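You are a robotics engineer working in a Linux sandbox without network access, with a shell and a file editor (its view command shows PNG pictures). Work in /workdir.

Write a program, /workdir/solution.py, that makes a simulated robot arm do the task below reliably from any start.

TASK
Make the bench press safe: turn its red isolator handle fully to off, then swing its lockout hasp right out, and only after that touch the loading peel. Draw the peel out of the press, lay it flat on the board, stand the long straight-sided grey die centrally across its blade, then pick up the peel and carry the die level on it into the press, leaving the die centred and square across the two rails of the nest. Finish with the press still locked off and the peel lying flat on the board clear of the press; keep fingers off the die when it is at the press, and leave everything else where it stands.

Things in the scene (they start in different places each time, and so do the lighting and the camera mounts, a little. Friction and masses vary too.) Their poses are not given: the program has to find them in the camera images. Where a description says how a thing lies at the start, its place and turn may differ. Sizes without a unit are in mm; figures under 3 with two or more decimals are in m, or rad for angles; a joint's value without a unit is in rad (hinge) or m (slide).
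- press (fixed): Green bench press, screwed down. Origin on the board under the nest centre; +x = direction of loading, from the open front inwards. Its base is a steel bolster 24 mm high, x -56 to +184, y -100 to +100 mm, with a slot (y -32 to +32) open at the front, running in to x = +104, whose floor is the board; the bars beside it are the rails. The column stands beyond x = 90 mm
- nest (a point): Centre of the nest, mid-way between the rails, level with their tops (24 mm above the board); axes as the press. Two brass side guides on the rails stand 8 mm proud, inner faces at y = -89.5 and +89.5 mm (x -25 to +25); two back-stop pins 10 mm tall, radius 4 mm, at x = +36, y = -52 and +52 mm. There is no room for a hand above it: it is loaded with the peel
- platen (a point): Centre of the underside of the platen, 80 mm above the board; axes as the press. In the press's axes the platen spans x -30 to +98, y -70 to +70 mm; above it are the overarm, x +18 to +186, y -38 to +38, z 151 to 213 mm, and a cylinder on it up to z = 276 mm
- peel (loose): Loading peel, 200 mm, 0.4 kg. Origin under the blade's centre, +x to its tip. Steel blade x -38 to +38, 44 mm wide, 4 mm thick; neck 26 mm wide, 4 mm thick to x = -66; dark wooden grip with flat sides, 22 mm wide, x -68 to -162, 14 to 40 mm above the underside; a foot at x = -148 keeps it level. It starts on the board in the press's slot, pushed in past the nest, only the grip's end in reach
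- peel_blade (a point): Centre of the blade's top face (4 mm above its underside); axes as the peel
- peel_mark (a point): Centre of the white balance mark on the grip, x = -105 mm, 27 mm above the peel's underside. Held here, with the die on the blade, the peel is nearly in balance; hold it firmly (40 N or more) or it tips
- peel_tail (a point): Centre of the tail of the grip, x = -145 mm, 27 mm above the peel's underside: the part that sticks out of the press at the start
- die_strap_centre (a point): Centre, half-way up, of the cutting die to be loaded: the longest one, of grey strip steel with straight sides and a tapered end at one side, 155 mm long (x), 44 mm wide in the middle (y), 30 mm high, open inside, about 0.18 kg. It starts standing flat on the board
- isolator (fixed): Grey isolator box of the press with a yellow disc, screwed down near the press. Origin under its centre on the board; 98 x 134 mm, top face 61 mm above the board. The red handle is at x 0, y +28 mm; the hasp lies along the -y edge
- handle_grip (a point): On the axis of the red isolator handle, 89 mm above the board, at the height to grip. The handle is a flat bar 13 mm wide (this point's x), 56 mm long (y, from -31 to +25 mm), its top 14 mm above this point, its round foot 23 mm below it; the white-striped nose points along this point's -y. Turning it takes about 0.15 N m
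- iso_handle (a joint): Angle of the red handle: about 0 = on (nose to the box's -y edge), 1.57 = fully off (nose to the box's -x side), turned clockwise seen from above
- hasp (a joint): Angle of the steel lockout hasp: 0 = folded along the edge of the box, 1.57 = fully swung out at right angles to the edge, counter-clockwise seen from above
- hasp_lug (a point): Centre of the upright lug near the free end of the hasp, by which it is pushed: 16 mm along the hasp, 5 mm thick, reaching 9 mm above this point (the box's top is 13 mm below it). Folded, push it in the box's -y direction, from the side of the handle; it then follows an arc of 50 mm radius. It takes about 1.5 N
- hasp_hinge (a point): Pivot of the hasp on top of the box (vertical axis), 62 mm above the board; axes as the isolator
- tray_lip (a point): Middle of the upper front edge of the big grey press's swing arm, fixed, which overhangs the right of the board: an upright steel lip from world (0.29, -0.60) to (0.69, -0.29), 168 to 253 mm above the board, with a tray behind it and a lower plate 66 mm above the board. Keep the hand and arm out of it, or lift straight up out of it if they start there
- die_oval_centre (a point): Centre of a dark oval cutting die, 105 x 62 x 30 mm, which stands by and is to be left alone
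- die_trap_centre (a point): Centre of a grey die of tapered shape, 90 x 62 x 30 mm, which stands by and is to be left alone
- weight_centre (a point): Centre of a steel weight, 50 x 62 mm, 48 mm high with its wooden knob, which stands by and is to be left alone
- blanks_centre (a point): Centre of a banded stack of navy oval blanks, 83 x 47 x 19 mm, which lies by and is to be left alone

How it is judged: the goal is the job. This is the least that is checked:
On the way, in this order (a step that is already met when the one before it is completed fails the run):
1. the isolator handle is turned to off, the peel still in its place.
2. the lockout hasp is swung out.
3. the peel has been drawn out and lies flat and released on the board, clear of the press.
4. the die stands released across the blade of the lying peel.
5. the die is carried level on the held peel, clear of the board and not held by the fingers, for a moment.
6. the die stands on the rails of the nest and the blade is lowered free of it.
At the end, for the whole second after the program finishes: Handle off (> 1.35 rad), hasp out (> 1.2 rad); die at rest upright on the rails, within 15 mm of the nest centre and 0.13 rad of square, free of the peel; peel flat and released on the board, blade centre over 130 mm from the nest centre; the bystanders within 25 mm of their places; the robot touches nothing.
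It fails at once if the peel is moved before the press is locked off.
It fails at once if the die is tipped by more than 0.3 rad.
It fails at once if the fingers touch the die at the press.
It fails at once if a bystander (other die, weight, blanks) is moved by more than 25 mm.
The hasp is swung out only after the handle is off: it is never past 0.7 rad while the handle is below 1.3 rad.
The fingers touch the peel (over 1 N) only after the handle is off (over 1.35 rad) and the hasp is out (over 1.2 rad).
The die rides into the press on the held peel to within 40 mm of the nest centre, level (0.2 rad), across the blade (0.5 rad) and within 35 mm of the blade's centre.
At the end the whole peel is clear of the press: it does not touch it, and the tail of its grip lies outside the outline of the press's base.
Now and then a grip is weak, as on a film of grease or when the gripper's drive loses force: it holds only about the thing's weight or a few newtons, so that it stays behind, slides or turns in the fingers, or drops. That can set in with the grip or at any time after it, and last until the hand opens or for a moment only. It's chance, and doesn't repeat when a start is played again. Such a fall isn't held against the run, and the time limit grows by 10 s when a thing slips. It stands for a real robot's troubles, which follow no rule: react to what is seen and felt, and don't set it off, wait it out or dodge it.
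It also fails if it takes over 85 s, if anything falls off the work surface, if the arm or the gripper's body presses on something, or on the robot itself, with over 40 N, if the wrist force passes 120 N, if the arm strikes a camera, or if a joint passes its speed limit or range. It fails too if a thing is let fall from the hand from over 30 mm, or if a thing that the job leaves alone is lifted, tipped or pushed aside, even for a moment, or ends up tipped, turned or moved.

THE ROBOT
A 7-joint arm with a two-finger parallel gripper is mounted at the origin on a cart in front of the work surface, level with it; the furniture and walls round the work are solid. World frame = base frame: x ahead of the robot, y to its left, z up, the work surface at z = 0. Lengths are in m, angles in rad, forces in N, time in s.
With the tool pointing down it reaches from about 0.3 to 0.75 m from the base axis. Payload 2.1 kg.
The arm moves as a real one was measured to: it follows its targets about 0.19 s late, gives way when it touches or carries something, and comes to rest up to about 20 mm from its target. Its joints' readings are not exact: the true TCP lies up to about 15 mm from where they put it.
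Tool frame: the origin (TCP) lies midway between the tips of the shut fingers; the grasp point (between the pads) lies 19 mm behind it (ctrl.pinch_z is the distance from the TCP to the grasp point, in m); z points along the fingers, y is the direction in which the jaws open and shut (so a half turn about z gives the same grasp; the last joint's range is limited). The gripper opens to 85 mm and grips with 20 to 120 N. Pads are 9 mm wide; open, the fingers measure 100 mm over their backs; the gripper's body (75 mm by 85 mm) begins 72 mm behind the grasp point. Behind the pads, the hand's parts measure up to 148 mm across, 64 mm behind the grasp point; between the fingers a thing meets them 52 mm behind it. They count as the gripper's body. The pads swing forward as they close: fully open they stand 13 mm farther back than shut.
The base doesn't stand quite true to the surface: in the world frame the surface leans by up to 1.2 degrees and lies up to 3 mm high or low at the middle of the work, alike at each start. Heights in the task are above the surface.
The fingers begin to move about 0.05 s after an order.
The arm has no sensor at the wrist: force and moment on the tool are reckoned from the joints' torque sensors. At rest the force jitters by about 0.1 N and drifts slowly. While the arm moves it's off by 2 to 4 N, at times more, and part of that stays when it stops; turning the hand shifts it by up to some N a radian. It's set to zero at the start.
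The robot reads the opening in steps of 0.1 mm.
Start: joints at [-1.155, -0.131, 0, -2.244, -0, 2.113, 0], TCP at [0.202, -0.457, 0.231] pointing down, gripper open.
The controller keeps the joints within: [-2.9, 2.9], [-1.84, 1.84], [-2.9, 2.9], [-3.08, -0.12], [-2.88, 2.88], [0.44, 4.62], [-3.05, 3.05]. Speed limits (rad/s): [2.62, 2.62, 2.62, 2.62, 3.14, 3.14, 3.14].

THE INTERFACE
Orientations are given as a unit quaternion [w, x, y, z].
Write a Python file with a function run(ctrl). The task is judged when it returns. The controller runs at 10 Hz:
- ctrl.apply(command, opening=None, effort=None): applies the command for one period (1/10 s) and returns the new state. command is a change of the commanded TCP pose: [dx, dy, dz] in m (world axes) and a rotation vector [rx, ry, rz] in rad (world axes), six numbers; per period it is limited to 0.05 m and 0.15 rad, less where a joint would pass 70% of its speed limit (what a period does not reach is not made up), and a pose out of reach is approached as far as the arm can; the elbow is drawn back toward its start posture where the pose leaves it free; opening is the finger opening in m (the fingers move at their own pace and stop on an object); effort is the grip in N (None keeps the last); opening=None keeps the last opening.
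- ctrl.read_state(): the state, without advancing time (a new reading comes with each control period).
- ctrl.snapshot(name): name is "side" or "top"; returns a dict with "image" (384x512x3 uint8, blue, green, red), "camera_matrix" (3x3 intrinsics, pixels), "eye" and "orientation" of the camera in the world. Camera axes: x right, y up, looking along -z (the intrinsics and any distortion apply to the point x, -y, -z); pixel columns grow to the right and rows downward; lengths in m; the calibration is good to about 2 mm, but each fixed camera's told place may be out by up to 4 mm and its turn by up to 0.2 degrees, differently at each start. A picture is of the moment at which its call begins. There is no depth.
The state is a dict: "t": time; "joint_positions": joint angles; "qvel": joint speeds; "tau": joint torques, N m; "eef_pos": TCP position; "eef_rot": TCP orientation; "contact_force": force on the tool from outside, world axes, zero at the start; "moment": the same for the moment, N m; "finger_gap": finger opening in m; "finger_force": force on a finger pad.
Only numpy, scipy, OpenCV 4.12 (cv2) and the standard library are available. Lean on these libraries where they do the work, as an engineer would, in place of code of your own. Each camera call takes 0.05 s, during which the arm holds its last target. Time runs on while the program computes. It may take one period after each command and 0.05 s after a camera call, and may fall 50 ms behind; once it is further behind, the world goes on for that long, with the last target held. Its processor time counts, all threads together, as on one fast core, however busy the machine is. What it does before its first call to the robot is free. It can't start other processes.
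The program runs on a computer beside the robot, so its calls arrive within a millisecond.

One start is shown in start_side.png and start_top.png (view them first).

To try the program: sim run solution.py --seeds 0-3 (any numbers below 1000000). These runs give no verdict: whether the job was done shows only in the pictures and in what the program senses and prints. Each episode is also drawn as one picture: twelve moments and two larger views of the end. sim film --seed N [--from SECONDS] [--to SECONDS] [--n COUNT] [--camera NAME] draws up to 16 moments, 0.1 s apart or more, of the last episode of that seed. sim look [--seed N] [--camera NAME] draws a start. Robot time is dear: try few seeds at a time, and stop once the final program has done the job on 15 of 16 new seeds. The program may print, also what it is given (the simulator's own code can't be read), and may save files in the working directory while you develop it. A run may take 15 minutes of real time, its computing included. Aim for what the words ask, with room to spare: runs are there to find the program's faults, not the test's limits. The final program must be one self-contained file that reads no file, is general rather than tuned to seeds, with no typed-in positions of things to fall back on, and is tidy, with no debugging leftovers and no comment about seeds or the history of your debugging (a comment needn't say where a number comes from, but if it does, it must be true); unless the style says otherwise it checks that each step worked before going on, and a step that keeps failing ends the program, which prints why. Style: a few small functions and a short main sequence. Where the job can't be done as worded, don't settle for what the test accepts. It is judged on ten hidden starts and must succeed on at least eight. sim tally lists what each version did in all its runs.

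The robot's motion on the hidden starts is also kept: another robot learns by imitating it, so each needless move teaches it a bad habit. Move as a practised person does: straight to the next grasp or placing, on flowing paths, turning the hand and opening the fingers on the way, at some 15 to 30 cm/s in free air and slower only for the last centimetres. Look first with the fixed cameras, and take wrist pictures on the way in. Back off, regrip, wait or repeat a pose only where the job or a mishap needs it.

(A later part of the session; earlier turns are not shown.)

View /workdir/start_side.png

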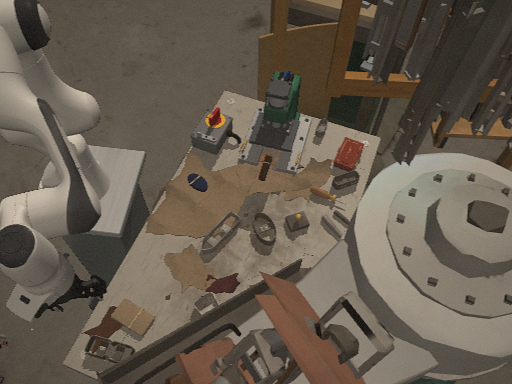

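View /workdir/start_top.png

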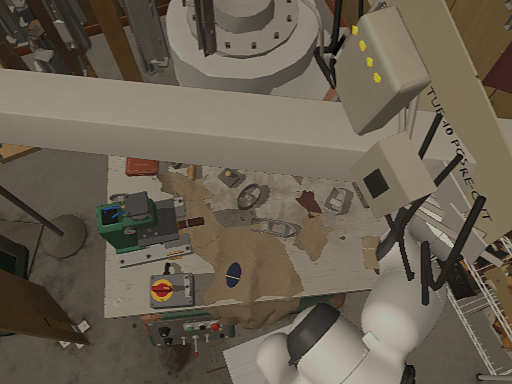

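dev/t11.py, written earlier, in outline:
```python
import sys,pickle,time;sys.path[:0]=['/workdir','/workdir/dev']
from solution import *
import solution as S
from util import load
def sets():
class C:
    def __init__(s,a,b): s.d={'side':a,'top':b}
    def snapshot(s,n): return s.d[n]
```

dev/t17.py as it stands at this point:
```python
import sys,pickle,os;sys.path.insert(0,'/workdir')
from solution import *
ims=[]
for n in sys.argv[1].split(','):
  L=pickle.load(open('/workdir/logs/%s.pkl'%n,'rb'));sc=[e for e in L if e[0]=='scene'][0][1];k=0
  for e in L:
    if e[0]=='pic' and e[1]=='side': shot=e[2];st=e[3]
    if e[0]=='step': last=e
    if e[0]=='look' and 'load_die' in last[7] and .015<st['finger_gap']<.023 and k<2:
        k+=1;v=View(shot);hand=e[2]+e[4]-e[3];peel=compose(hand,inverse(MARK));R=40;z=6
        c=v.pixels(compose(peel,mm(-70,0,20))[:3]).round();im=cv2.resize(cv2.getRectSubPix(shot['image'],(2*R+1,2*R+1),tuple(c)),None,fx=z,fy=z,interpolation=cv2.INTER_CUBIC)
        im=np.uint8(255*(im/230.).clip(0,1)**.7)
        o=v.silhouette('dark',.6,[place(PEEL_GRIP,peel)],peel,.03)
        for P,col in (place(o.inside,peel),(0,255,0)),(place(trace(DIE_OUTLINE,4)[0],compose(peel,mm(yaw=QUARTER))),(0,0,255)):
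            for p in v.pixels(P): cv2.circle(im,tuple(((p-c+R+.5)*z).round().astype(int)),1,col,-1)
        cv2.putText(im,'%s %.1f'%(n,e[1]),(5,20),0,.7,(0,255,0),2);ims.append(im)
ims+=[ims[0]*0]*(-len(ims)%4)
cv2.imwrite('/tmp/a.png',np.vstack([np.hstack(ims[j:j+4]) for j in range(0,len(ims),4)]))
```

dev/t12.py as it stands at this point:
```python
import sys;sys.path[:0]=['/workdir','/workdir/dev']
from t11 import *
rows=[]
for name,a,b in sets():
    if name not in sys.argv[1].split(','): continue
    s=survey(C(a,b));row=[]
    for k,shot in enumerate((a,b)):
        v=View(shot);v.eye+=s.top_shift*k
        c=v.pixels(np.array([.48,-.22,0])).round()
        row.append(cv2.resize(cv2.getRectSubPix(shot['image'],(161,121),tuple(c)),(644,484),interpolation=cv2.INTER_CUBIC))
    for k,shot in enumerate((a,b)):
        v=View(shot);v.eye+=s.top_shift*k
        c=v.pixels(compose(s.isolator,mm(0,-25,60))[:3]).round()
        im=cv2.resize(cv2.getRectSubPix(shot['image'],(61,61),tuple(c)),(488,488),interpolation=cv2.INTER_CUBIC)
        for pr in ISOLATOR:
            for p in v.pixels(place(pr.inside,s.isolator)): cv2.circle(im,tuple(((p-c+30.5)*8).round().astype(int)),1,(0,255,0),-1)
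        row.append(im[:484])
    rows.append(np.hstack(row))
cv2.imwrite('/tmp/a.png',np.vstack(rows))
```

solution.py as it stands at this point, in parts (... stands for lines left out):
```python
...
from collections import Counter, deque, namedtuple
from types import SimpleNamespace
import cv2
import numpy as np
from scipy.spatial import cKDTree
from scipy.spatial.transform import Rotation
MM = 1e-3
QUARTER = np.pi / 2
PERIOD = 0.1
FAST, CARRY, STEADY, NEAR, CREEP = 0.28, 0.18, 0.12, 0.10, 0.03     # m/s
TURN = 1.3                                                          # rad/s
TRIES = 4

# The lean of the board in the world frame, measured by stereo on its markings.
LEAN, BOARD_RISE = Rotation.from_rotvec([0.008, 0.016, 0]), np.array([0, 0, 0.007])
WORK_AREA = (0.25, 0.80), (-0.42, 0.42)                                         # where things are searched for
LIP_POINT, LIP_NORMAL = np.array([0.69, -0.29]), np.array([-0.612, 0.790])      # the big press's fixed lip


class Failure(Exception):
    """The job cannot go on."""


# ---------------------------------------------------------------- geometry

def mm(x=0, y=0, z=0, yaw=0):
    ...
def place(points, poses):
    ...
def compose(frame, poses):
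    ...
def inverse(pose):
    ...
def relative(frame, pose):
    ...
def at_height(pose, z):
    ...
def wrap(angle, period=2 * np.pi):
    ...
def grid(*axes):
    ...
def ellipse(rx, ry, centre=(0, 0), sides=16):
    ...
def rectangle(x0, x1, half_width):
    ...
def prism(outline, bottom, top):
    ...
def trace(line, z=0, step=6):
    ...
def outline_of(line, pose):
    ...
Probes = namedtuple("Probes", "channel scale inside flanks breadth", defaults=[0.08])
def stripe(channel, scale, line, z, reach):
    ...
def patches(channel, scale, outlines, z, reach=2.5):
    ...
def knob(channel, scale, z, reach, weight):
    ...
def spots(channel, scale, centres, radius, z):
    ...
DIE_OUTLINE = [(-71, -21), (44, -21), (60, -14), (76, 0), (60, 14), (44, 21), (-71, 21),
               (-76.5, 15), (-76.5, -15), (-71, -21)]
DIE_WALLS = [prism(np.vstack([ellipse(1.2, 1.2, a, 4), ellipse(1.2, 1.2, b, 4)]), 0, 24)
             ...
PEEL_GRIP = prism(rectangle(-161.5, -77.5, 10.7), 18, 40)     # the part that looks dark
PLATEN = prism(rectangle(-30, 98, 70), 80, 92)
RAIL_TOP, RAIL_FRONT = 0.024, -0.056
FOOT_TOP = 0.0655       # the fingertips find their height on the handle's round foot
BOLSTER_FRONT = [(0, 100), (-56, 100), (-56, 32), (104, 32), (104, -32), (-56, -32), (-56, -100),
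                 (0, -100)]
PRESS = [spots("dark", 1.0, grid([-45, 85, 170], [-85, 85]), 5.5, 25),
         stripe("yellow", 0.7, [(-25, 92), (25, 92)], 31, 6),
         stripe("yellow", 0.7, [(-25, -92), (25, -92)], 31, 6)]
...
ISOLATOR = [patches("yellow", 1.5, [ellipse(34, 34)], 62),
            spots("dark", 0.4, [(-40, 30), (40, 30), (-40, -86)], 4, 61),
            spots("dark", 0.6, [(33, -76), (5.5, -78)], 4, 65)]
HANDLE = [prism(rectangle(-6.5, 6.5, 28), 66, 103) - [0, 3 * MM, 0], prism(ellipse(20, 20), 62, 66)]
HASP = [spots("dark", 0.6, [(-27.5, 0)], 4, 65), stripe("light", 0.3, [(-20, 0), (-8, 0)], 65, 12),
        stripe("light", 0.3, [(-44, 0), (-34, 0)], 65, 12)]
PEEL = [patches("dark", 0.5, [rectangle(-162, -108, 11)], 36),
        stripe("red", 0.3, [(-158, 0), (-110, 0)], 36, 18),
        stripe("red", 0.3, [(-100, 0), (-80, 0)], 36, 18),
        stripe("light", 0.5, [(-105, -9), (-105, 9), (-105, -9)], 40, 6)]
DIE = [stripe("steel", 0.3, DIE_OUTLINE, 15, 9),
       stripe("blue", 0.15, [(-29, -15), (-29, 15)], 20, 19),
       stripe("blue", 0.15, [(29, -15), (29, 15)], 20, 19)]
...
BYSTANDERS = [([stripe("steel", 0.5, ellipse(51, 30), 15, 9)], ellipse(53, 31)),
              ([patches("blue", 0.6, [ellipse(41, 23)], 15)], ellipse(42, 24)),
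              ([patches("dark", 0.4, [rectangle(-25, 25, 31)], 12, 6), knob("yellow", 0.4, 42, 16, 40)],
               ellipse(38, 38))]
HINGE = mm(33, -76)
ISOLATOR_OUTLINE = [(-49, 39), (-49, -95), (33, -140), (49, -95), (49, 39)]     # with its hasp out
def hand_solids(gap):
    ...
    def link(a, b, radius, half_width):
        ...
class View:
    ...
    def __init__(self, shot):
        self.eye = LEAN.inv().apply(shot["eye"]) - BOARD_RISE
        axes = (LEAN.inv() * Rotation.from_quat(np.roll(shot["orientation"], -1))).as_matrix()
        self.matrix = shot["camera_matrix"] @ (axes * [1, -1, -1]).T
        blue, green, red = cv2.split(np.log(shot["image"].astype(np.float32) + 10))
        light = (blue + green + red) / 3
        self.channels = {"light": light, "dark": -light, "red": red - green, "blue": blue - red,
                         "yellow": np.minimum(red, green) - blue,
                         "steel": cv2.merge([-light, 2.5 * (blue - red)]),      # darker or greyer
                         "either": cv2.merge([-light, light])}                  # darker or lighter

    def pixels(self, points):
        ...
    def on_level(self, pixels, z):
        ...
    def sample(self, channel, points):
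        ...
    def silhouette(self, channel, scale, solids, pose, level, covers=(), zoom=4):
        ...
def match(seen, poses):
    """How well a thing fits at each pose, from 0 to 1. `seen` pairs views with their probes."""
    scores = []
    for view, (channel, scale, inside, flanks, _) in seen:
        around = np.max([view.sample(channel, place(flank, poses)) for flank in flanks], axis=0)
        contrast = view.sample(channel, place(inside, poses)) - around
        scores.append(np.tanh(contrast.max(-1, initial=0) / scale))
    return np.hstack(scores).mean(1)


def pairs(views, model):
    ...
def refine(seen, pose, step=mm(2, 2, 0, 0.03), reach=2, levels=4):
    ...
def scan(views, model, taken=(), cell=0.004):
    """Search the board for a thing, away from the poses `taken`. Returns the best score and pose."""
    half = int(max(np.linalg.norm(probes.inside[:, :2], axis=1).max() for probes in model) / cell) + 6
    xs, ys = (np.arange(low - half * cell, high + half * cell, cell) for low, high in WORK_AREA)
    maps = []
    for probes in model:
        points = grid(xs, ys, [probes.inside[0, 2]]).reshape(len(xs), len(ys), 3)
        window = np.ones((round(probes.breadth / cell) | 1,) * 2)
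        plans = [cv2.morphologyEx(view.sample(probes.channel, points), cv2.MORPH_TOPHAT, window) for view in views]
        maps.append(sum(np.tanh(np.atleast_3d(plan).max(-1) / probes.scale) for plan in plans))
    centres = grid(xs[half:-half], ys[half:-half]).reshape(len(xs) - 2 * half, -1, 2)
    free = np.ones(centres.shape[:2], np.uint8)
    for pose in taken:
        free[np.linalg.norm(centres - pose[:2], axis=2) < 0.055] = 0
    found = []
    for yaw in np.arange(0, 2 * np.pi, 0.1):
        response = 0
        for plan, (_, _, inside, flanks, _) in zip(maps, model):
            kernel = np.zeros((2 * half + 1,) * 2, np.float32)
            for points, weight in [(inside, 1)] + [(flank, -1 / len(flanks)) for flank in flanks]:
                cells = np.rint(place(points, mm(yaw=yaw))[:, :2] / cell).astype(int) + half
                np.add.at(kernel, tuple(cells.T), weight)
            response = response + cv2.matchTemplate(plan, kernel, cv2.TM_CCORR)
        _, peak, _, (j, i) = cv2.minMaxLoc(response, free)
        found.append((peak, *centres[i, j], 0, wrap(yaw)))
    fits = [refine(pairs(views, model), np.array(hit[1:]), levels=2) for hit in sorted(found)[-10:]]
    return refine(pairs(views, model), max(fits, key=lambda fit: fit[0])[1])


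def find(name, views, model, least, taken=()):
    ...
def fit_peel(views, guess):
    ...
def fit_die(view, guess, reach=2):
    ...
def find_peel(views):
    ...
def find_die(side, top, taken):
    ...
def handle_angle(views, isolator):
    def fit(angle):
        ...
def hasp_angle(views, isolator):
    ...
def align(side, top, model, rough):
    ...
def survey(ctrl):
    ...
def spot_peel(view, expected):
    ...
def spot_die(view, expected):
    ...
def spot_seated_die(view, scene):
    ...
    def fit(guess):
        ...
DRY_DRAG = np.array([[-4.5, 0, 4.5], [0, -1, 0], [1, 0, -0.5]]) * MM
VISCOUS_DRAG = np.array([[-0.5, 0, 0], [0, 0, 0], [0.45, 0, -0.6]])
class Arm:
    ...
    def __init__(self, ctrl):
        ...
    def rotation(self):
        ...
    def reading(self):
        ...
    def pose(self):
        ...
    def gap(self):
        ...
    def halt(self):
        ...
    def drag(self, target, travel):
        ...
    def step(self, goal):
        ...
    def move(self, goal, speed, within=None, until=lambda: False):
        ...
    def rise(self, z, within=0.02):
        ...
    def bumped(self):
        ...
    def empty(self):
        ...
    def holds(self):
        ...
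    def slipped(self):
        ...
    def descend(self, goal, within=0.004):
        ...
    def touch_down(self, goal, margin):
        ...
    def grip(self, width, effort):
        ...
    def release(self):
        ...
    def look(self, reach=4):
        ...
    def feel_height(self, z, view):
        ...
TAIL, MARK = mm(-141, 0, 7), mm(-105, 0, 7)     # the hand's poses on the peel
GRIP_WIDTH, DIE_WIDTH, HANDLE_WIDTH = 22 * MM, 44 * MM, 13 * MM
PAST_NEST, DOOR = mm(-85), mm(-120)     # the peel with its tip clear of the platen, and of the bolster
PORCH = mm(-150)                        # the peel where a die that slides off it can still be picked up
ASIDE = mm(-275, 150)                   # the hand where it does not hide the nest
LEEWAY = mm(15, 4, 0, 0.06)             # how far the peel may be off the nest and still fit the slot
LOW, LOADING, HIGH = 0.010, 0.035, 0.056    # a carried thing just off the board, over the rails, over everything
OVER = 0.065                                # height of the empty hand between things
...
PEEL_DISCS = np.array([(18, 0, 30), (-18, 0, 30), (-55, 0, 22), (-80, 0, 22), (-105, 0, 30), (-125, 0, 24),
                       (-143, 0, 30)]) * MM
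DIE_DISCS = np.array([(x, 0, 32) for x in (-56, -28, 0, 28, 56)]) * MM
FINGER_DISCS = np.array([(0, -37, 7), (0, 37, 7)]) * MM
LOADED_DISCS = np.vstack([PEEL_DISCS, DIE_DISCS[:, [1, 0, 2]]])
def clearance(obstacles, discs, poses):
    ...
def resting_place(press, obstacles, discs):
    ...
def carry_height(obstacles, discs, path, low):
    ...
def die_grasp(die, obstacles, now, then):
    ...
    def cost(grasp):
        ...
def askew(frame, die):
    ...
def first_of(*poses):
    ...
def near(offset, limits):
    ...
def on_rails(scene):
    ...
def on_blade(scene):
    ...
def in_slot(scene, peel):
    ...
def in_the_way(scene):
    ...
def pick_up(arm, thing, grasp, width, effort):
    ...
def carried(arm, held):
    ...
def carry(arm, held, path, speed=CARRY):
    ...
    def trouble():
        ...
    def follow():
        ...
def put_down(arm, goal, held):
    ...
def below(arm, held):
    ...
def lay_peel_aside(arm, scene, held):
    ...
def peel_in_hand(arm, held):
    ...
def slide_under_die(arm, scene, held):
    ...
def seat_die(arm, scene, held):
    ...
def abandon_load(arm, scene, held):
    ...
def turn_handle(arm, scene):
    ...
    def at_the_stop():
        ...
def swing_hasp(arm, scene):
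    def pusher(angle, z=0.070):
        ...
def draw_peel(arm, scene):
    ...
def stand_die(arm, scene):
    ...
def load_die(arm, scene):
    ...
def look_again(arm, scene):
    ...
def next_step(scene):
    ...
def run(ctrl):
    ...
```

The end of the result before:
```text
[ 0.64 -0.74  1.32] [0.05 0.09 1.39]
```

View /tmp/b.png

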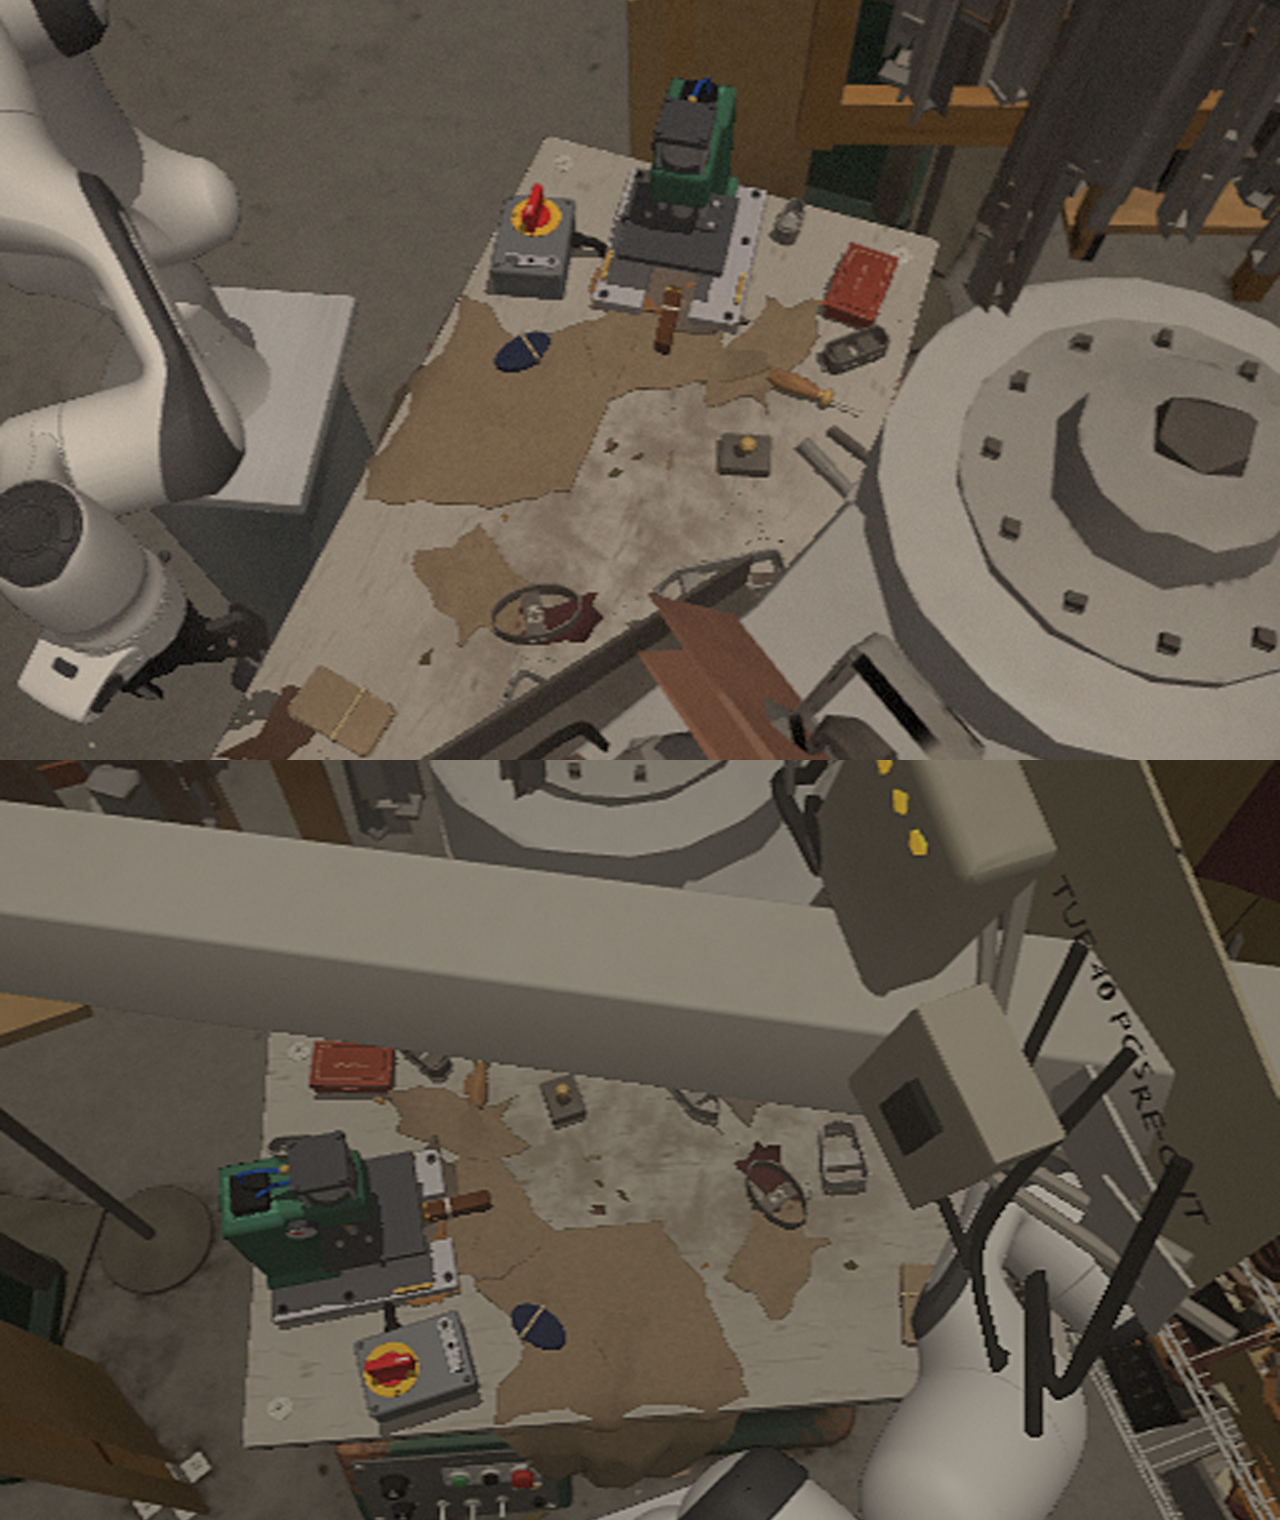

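```bash
cd /workdir && cp solution.py dev/v15.py && python3 - <<'E'
s=open('solution.py').read()
def rep(a,b):
    global s
    assert s.count(a)==1,a
    s=s.replace(a,b)
rep('''LIP_POINT, LIP_NORMAL = np.array([0.69, -0.29]), np.array([-0.612, 0.790])      # the big press's fixed lip
''','''LIP_POINT, LIP_NORMAL = np.array([0.69, -0.29]), np.array([-0.612, 0.790])      # the big press's fixed lip
TRAY = np.array([(0.29, -0.60, 0.253), (0.69, -0.29, 0.253), (0.85, -0.29, 0.253), (0.85, -0.60, 0.253)])
''')
rep('''        blue, green, red = cv2.split(np.log(shot["image"].astype(np.float32) + 10))
''','''        image = np.log(shot["image"].astype(np.float32) + 10)
        cv2.fillConvexPoly(image, np.int32(self.pixels(TRAY).round()), (np.nan,) * 3)       # it hides the board
        blue, green, red = cv2.split(image)
''')
rep('''    return np.hstack(scores).mean(1)
''','''    scores = np.hstack(scores)
    return np.nansum(scores, 1) / np.maximum(np.isfinite(scores).sum(1), 0.7 * scores.shape[1])
''')
rep('''        plans = [cv2.morphologyEx(view.sample(probes.channel, points), cv2.MORPH_TOPHAT, window) for view in views]
''','''        plans = [cv2.morphologyEx(np.nan_to_num(view.sample(probes.channel, points), nan=-9), cv2.MORPH_TOPHAT, window)
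                 for view in views]
''')
open('solution.py','w').write(s)
E
cat > dev/t16.py <<'E'
import sys;sys.path[:0]=['/workdir','/workdir/dev']
from t11 import *
import v15 as O
from multiprocessing import Pool
def job(x):
    name,a,b=x;cv2.setNumThreads(1)
    if name=='d41':
        O.find_die=lambda *a: mm(665,-222,0,-2.82)
    import importlib
    s=O.survey(C(a,b))
    if name=='d41': importlib.reload(O)
    side,top=View(a),View(b);top.eye=s.top_eye
    fx=s.fixtures[:11];oldoval=s.fixtures[11]
    hid=np.isnan(side.sample('light',outline_of(DIE_OUTLINE,s.die)[None]+[0,0,.012])).mean()
    so,oval=scan([side],BYSTANDERS[0][0],[*fx,compose(s.peel,MARK)])
    so2,oval2=scan([side],BYSTANDERS[0][0],[*fx,compose(s.peel,MARK),oval])
    sd,die=scan([side,side,top],DIE,[*fx,oval])
    sd2,die2=scan([side,side,top],DIE,[*fx,oval,*compose(die,[mm(-30),mm(30)])])
    sf,f=fit_die(side,die)
    return '%s hid %.2f oval %.2f/%.2f d%4.0f die %.2f/%.2f fit %.2f'%(name,hid,so,so2,1e3*np.linalg.norm((oval-oldoval)[:2]),sd,sd2,sf)+' %s diff %s second %s  ov-die %.0f'%(u(f),u(relative(s.die,f)),u(die2),1e3*np.linalg.norm((oval-f)[:2]))
with Pool(4) as p: print('\n'.join(p.map(job,list(sets()))))
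E
OMP_NUM_THREADS=1 python3 dev/t16.py
```

```text
d0 hid 0.12 oval 0.74/0.33 d   0 die 0.57/0.26 fit 0.70 [ 556. -238.  -19.] diff [-0.  0.  0.] second [ 602. -189.  139.]  ov-die 105
d1 hid 0.00 oval 0.75/0.34 d   0 die 0.56/0.32 fit 0.74 [681. -98. 304.] diff [0. 0. 0.] second [ 467. -300. -106.]  ov-die 312
d2 hid 0.00 oval 0.73/0.31 d   0 die 0.53/0.31 fit 0.69 [624. -96. -68.] diff [0. 0. 0.] second [677.  57. 174.]  ov-die 228
d3 hid 0.00 oval 0.90/0.36 d   0 die 0.71/0.35 fit 0.66 [ 521. -213.  193.] diff [-0.  0.  0.] second [ 476. -328. -240.]  ov-die 99
d4 hid 0.07 oval 0.81/0.46 d   0 die 0.57/0.26 fit 0.80 [ 652. -170.   -9.] diff [-1.  0.  0.] second [ 571. -162.  305.]  ov-die 229
d5 hid 0.00 oval 0.71/0.44 d   0 die 0.60/0.29 fit 0.74 [502. -89. 287.] diff [0. 0. 0.] second [ 799.  102. -254.]  ov-die 166
d6 hid 0.00 oval 0.91/0.37 d   0 die 0.77/0.34 fit 0.77 [ 389. -277.  272.] diff [0. 0. 0.] second [ 487. -314.  -29.]  ov-die 195
d7 hid 0.22 oval 0.75/0.37 d   0 die 0.68/0.28 fit 0.74 [ 525. -254.  245.] diff [-0. -1.  2.] second [ 497. -306. -234.]  ov-die 168
d8 hid 0.00 oval 0.67/0.45 d   0 die 0.76/0.30 fit 0.76 [ 592. -156.    0.] diff [-0.  0.  0.] second [790.   7. 280.]  ov-die 195
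d9 hid 0.00 oval 0.59/0.44 d   0 die 0.76/0.40 fit 0.72 [ 638. -156.   69.] diff [ 0. -0.  0.] second [ 473. -364.   22.]  ov-die 223
d10 hid 0.00 oval 0.61/0.12 d   0 die 0.54/0.31 fit 0.52 [ 478. -156.  250.] diff [ 0. -0.  0.] second [ 438. -404. -196.]  ov-die 140
d11 hid 0.00 oval 0.54/0.30 d   0 die 0.54/0.25 fit 0.47 [ 442. -186. -169.] diff [0. 0. 0.] second [ 502. -143.  -27.]  ov-die 154
d12 hid 0.00 oval 0.84/0.42 d   0 die 0.82/0.41 fit 0.84 [ 513. -170. -271.] diff [0. 0. 0.] second [ 596. -133.   43.]  ov-die 149
d13 hid 0.00 oval 0.79/0.36 d   0 die 0.85/0.37 fit 0.84 [ 426. -265.  280.] diff [0. 0. 0.] second [ 455. -336. -204.]  ov-die 205
d14 hid 0.00 oval 0.88/0.40 d   0 die 0.64/0.31 fit 0.59 [ 398. -286.  215.] diff [0. 0. 0.] second [ 482. -315.   41.]  ov-die 202
d15 hid 0.00 oval 0.71/0.49 d   2 die 0.72/0.41 fit 0.68 [ 417. -240.   -3.] diff [0. 0. 0.] second [ 454. -334. -172.]  ov-die 213
d16 hid 0.24 oval 0.64/0.47 d   0 die 0.64/0.38 fit 0.73 [ 631. -210. -214.] diff [ 1. -0. -1.] second [ 457. -346.  108.]  ov-die 187
d17 hid 0.00 oval 0.87/0.45 d   0 die 0.80/0.35 fit 0.74 [ 454. -221. -280.] diff [-0.  0.  0.] second [ 540. -191.   34.]  ov-die 169
d18 hid 0.00 oval 0.83/0.38 d   0 die 0.67/0.29 fit 0.78 [ 574. -195. -243.] diff [ 0. -0.  0.] second [ 642. -135.   69.]  ov-die 133
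d19 hid 0.00 oval 0.78/0.41 d   0 die 0.77/0.31 fit 0.74 [ 411. -252.  161.] diff [0. 0. 0.] second [ 467. -291.   26.]  ov-die 192
d20 hid 0.00 oval 0.91/0.37 d   0 die 0.83/0.34 fit 0.81 [ 436. -266.   12.] diff [-0.  0.  0.] second [ 357. -278. -302.]  ov-die 196
d21 hid 0.00 oval 0.54/0.41 d   0 die 0.61/0.30 fit 0.65 [ 401. -207. -228.] diff [ 0. -0.  0.] second [ 440. -249.  -69.]  ov-die 261
d22 hid 0.00 oval 0.78/0.37 d   0 die 0.60/0.34 fit 0.71 [536. -67.   3.] diff [-0.  0.  0.] second [ 485. -355.  -14.]  ov-die 204
d23 hid 0.00 oval 0.87/0.45 d   0 die 0.81/0.34 fit 0.76 [ 448. -195. -190.] diff [0. 0. 0.] second [ 517. -167.  -41.]  ov-die 136
d24 hid 0.00 oval 0.81/0.41 d   0 die 0.79/0.35 fit 0.68 [ 359. -278.  118.] diff [0. 0. 0.] second [ 332. -345. -195.]  ov-die 240
d25 hid 0.00 oval 0.65/0.29 d   0 die 0.45/0.24 fit 0.51 [ 489. -230. -139.] diff [0. 0. 0.] second [ 799.   97. -254.]  ov-die 168
d26 hid 0.00 oval 0.49/0.42 d   0 die 0.62/0.30 fit 0.64 [ 439. -130. -185.] diff [0. 0. 0.] second [475. -31. 116.]  ov-die 180
d27 hid 0.00 oval 0.56/0.32 d   0 die 0.57/0.30 fit 0.68 [ 373. -262.  -46.] diff [0. 0. 0.] second [364. 314. 176.]  ov-die 305
d28 hid 0.00 oval 0.53/0.34 d   0 die 0.54/0.24 fit 0.55 [ 390. -197.  -11.] diff [0. 0. 0.] second [ 765. -149. -223.]  ov-die 207
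d29 hid 0.00 oval 0.71/0.30 d   0 die 0.62/0.27 fit 0.71 [ 498. -108.   -3.] diff [0. 0. 0.] second [ 379. -186.  136.]  ov-die 167
d30 hid 0.00 oval 0.81/0.41 d   0 die 0.73/0.32 fit 0.71 [ 379. -321. -153.] diff [0. 0. 0.] second [ 376. -237.  160.]  ov-die 282
d31 hid 0.07 oval 0.50/0.39 d   0 die 0.57/0.24 fit 0.73 [ 646. -183. -276.] diff [-0.  0. -1.] second [ 573. -241. -223.]  ov-die 172
d32 hid 0.00 oval 0.32/0.29 d 202 die 0.27/0.26 fit 0.33 [ 475. -245.  -54.] diff [ -45.    4. -324.] second [ 515.  419. -151.]  ov-die 65
d33 hid 0.00 oval 0.59/0.41 d   0 die 0.70/0.34 fit 0.66 [ 528. -143.   98.] diff [-0. -0.  0.] second [ 460. -346.   61.]  ov-die 136
d34 hid 0.00 oval 0.71/0.30 d   0 die 0.70/0.33 fit 0.68 [ 500. -212. -211.] diff [0. 0. 0.] second [ 548. -138.   96.]  ov-die 126
d35 hid 0.00 oval 0.75/0.34 d   0 die 0.66/0.30 fit 0.80 [ 657. -133. -296.] diff [-0.  0.  0.] second [ 477. -298.  127.]  ov-die 218
d36 hid 0.00 oval 0.53/0.32 d   0 die 0.58/0.29 fit 0.70 [ 495. -182.  282.] diff [-0.  0.  0.] second [ 581. -208.  -28.]  ov-die 155
d37 hid 0.00 oval 0.76/0.32 d   0 die 0.71/0.25 fit 0.70 [ 522. -197.  198.] diff [ 0. -0.  0.] second [638. -17. 216.]  ov-die 104
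d38 hid 0.00 oval 0.86/0.43 d   1 die 0.76/0.36 fit 0.79 [ 509. -187. -172.] diff [0. 0. 0.] second [ 524. -101.  139.]  ov-die 205
d39 hid 0.00 oval 0.61/0.35 d   0 die 0.69/0.28 fit 0.68 [ 364. -231.  310.] diff [0. 0. 0.] second [ 472. -248.  -22.]  ov-die 219
d40 hid 0.00 oval 0.76/0.43 d   0 die 0.66/0.29 fit 0.77 [655. -73. 230.] diff [ 0. -0.  0.] second [763. -68. 238.]  ov-die 307
d41 hid 0.54 oval 0.73/0.31 d   0 die 0.29/0.26 fit 0.38 [ 666. -223. -282.] diff [-0.  1. -0.] second [ 442. -330. -313.]  ov-die 213
d42 hid 0.00 oval 0.79/0.40 d   0 die 0.69/0.35 fit 0.75 [ 483. -212.   84.] diff [0. 0. 0.] second [ 484. -294.  -77.]  ov-die 168
d43 hid 0.00 oval 0.89/0.45 d   0 die 0.61/0.25 fit 0.61 [ 409. -203.  206.] diff [-0.  0.  0.] second [740. -37. 228.]  ov-die 193
d44 hid 0.12 oval 0.69/0.46 d   0 die 0.53/0.30 fit 0.60 [ 503. -279.  299.] diff [-1.  0. -2.] second [ 408. -285.  314.]  ov-die 156
d45 hid 0.00 oval 0.81/0.53 d   0 die 0.61/0.23 fit 0.74 [ 472. -232.  274.] diff [0. 0. 0.] second [ 391. -186.  257.]  ov-die 123
d46 hid 0.27 oval 0.74/0.45 d   0 die 0.56/0.38 fit 0.72 [ 528. -256.  217.] diff [ 0. -0.  1.] second [ 421. -411. -220.]  ov-die 123
d47 hid 0.00 oval 0.77/0.35 d   0 die 0.79/0.28 fit 0.83 [ 598. -151.  -21.] diff [0. 0. 0.] second [ 469. -310.  -55.]  ov-die 193
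d48 hid 0.00 oval 0.83/0.38 d   0 die 0.51/0.28 fit 0.47 [ 387. -261. -113.] diff [0. 0. 0.] second [766. -59. 232.]  ov-die 200
d49 hid 0.00 oval 0.84/0.57 d   0 die 0.72/0.37 fit 0.62 [ 464. -213.  172.] diff [0. 0. 0.] second [ 459. -353.   18.]  ov-die 155
d50 hid 0.00 oval 0.53/0.49 d   0 die 0.51/0.31 fit 0.58 [ 547. -280.   71.] diff [-2. -0.  1.] second [ 416. -348.  235.]  ov-die 149
d51 hid 0.00 oval 0.81/0.45 d   0 die 0.78/0.31 fit 0.78 [528. -99. 106.] diff [0. 0. 0.] second [ 483. -176. -213.]  ov-die 208
d52 hid 0.00 oval 0.58/0.31 d   0 die 0.74/0.26 fit 0.71 [ 370. -270.   57.] diff [0. 0. 0.] second [655.  17. 234.]  ov-die 244
d53 hid 0.00 oval 0.70/0.28 d   0 die 0.61/0.28 fit 0.54 [ 544.  -79. -101.] diff [0. 0. 0.] second [498.  -8. 216.]  ov-die 169
d54 hid 0.00 oval 0.66/0.34 d   0 die 0.69/0.36 fit 0.81 [ 587. -145.   -4.] diff [-0.  0.  0.] second [ 512. -143.  311.]  ov-die 176
d55 hid 0.00 oval 0.74/0.36 d 352 die 0.32/0.27 fit 0.49 [ 692. -175. -173.] diff [  -4. -297. -369.] second [710. 360. 137.]  ov-die 292
d56 hid 0.00 oval 0.77/0.41 d   0 die 0.75/0.33 fit 0.79 [ 465. -271.   -1.] diff [-0.  0.  0.] second [ 421. -326. -135.]  ov-die 171
d57 hid 0.00 oval 0.76/0.46 d   0 die 0.83/0.35 fit 0.85 [ 590. -150. -218.] diff [ 0. -0.  0.] second [640. -77.  99.]  ov-die 205
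d58 hid 0.00 oval 0.78/0.53 d   0 die 0.80/0.39 fit 0.78 [ 445. -236. -296.] diff [0. 0. 0.] second [ 418. -384. -228.]  ov-die 156
d59 hid 0.00 oval 0.62/0.34 d   0 die 0.44/0.25 fit 0.51 [ 640. -104.  235.] diff [-0. -0.  0.] second [ 385. -194.  154.]  ov-die 292
d60 hid 0.00 oval 0.78/0.29 d   0 die 0.72/0.35 fit 0.68 [ 442. -248.  154.] diff [0. 0. 0.] second [ 434. -336. -172.]  ov-die 182
d61 hid 0.20 oval 0.72/0.43 d   0 die 0.59/0.30 fit 0.77 [ 621. -202.  -28.] diff [-0.  0.  1.] second [ 539. -180.  286.]  ov-die 163
d62 hid 0.00 oval 0.88/0.38 d   0 die 0.64/0.29 fit 0.83 [ 598. -193.  -11.] diff [0. 0. 1.] second [761. -64. 235.]  ov-die 203
d63 hid 0.00 oval 0.88/0.41 d   0 die 0.75/0.28 fit 0.79 [ 489. -211.  -21.] diff [-0.  0.  0.] second [ 575. -253.  -60.]  ov-die 168
d64 hid 0.19 oval 0.83/0.41 d   0 die 0.66/0.36 fit 0.76 [ 495. -273.  237.] diff [-1. -0. -0.] second [ 495. -382.  -25.]  ov-die 163
d65 hid 0.05 oval 0.90/0.36 d   0 die 0.68/0.28 fit 0.78 [ 489. -263.  -63.] diff [-0. -0. -1.] second [783. -27. 248.]  ov-die 189
d66 hid 0.10 oval 0.69/0.48 d   0 die 0.70/0.35 fit 0.75 [ 661. -141.  -80.] diff [-0. -0. -1.] second [ 464. -371.  -30.]  ov-die 218
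d67 hid 0.00 oval 0.61/0.46 d   0 die 0.46/0.33 fit 0.52 [ 499. -219.  144.] diff [0. 0. 0.] second [ 456. -303.  -49.]  ov-die 109
d68 hid 0.00 oval 0.62/0.31 d   0 die 0.71/0.34 fit 0.69 [ 509. -202. -176.] diff [0. 0. 0.] second [ 524. -117.  141.]  ov-die 126
d69 hid 0.58 oval 0.77/0.48 d   0 die 0.52/0.29 fit 0.37 [ 625. -257.   99.] diff [-3. -0.  2.] second [ 463.  256. -168.]  ov-die 316
d70 hid 0.15 oval 0.81/0.39 d   0 die 0.51/0.31 fit 0.67 [ 609. -209. -188.] diff [-0.  0.  0.] second [ 444. -351.  163.]  ov-die 170
d71 hid 0.00 oval 0.80/0.46 d   0 die 0.82/0.40 fit 0.80 [612. -87. 202.] diff [0. 0. 0.] second [ 496. -337.   26.]  ov-die 221
l12 hid 0.00 oval 0.58/0.33 d   0 die 0.44/0.27 fit 0.53 [ 639. -139. -127.] diff [ 1. -0.  0.] second [ 458. -311.  -82.]  ov-die 230
l13 hid 0.00 oval 0.88/0.30 d   0 die 0.50/0.29 fit 0.46 [ 553. -209. -136.] diff [-0. -1. -2.] second [ 535. -119.  180.]  ov-die 146
l14 hid 0.42 oval 0.67/0.49 d   0 die 0.53/0.32 fit 0.61 [ 584. -253.  268.] diff [ 1.  1. -2.] second [ 497. -266.  -16.]  ov-die 141
l15 hid 0.00 oval 0.87/0.38 d   0 die 0.77/0.32 fit 0.81 [555. -47. -70.] diff [ 0. -0.  0.] second [802.  97.  60.]  ov-die 203
l16 hid 0.00 oval 0.87/0.40 d   0 die 0.73/0.35 fit 0.78 [ 438. -208.  -35.] diff [0. 0. 0.] second [ 473. -395. -101.]  ov-die 154
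l17 hid 0.00 oval 0.60/0.43 d   0 die 0.58/0.29 fit 0.52 [ 511. -205. -246.] diff [-0. -0.  0.] second [600. 405.  56.]  ov-die 161
l18 hid 0.00 oval 0.82/0.44 d   0 die 0.74/0.35 fit 0.76 [ 485. -246. -230.] diff [0. 0. 0.] second [ 547. -180.   80.]  ov-die 163
```

```bash
cd /workdir && cat > dev/t17.py <<'E'
import sys;sys.path[:0]=['/workdir','/workdir/dev']
from t11 import *
import v15 as O
rows=[]
for i in map(int,sys.argv[1:]):
    d=load(i);a,b=d['side'][0],d['top'][0]
    O.find_die=lambda side,top,taken:O.fit_die(side,O.scan([side,side,top],O.DIE,taken)[1])[1]
    s=O.survey(C(a,b));side,top=View(a),View(b);top.eye=s.top_eye
    fx=s.fixtures[:11]
    so,oval=scan([side],BYSTANDERS[0][0],[*fx,compose(s.peel,MARK)])
    sd,die=scan([side,side,top],DIE,[*fx,oval]);die=fit_die(side,die)[1]
    o=[]
    for v,sh in (side,a),(top,b):
        im=cv2.resize(sh['image'],None,fx=4,fy=4,interpolation=cv2.INTER_CUBIC)
        im=cv2.convertScaleAbs(im,alpha=130/np.median(im))
        for P,c in (outline_of(ellipse(53,31),oval),(255,0,255)),(outline_of(DIE_OUTLINE,die),(0,255,0)),(outline_of(DIE_OUTLINE,s.die),(0,0,255)),(np.vstack([np.linspace(p,q,80) for p,q in zip(TRAY,TRAY[1:])]),(255,255,0)):
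            for p in v.pixels(P): cv2.circle(im,tuple((p*4+1.5).round().astype(int)),1,c,-1)
        c=(v.pixels(np.array([[.55,-.2,0]]))[0]*4).astype(int)
        o.append(cv2.getRectSubPix(im,(800,460),tuple(map(float,c))))
    rows.append(np.hstack(o))
cv2.imwrite('/tmp/a.png',np.vstack(rows))
E
OMP_NUM_THREADS=1 python3 dev/t17.py 32 55 69 41
```

View /tmp/a.png

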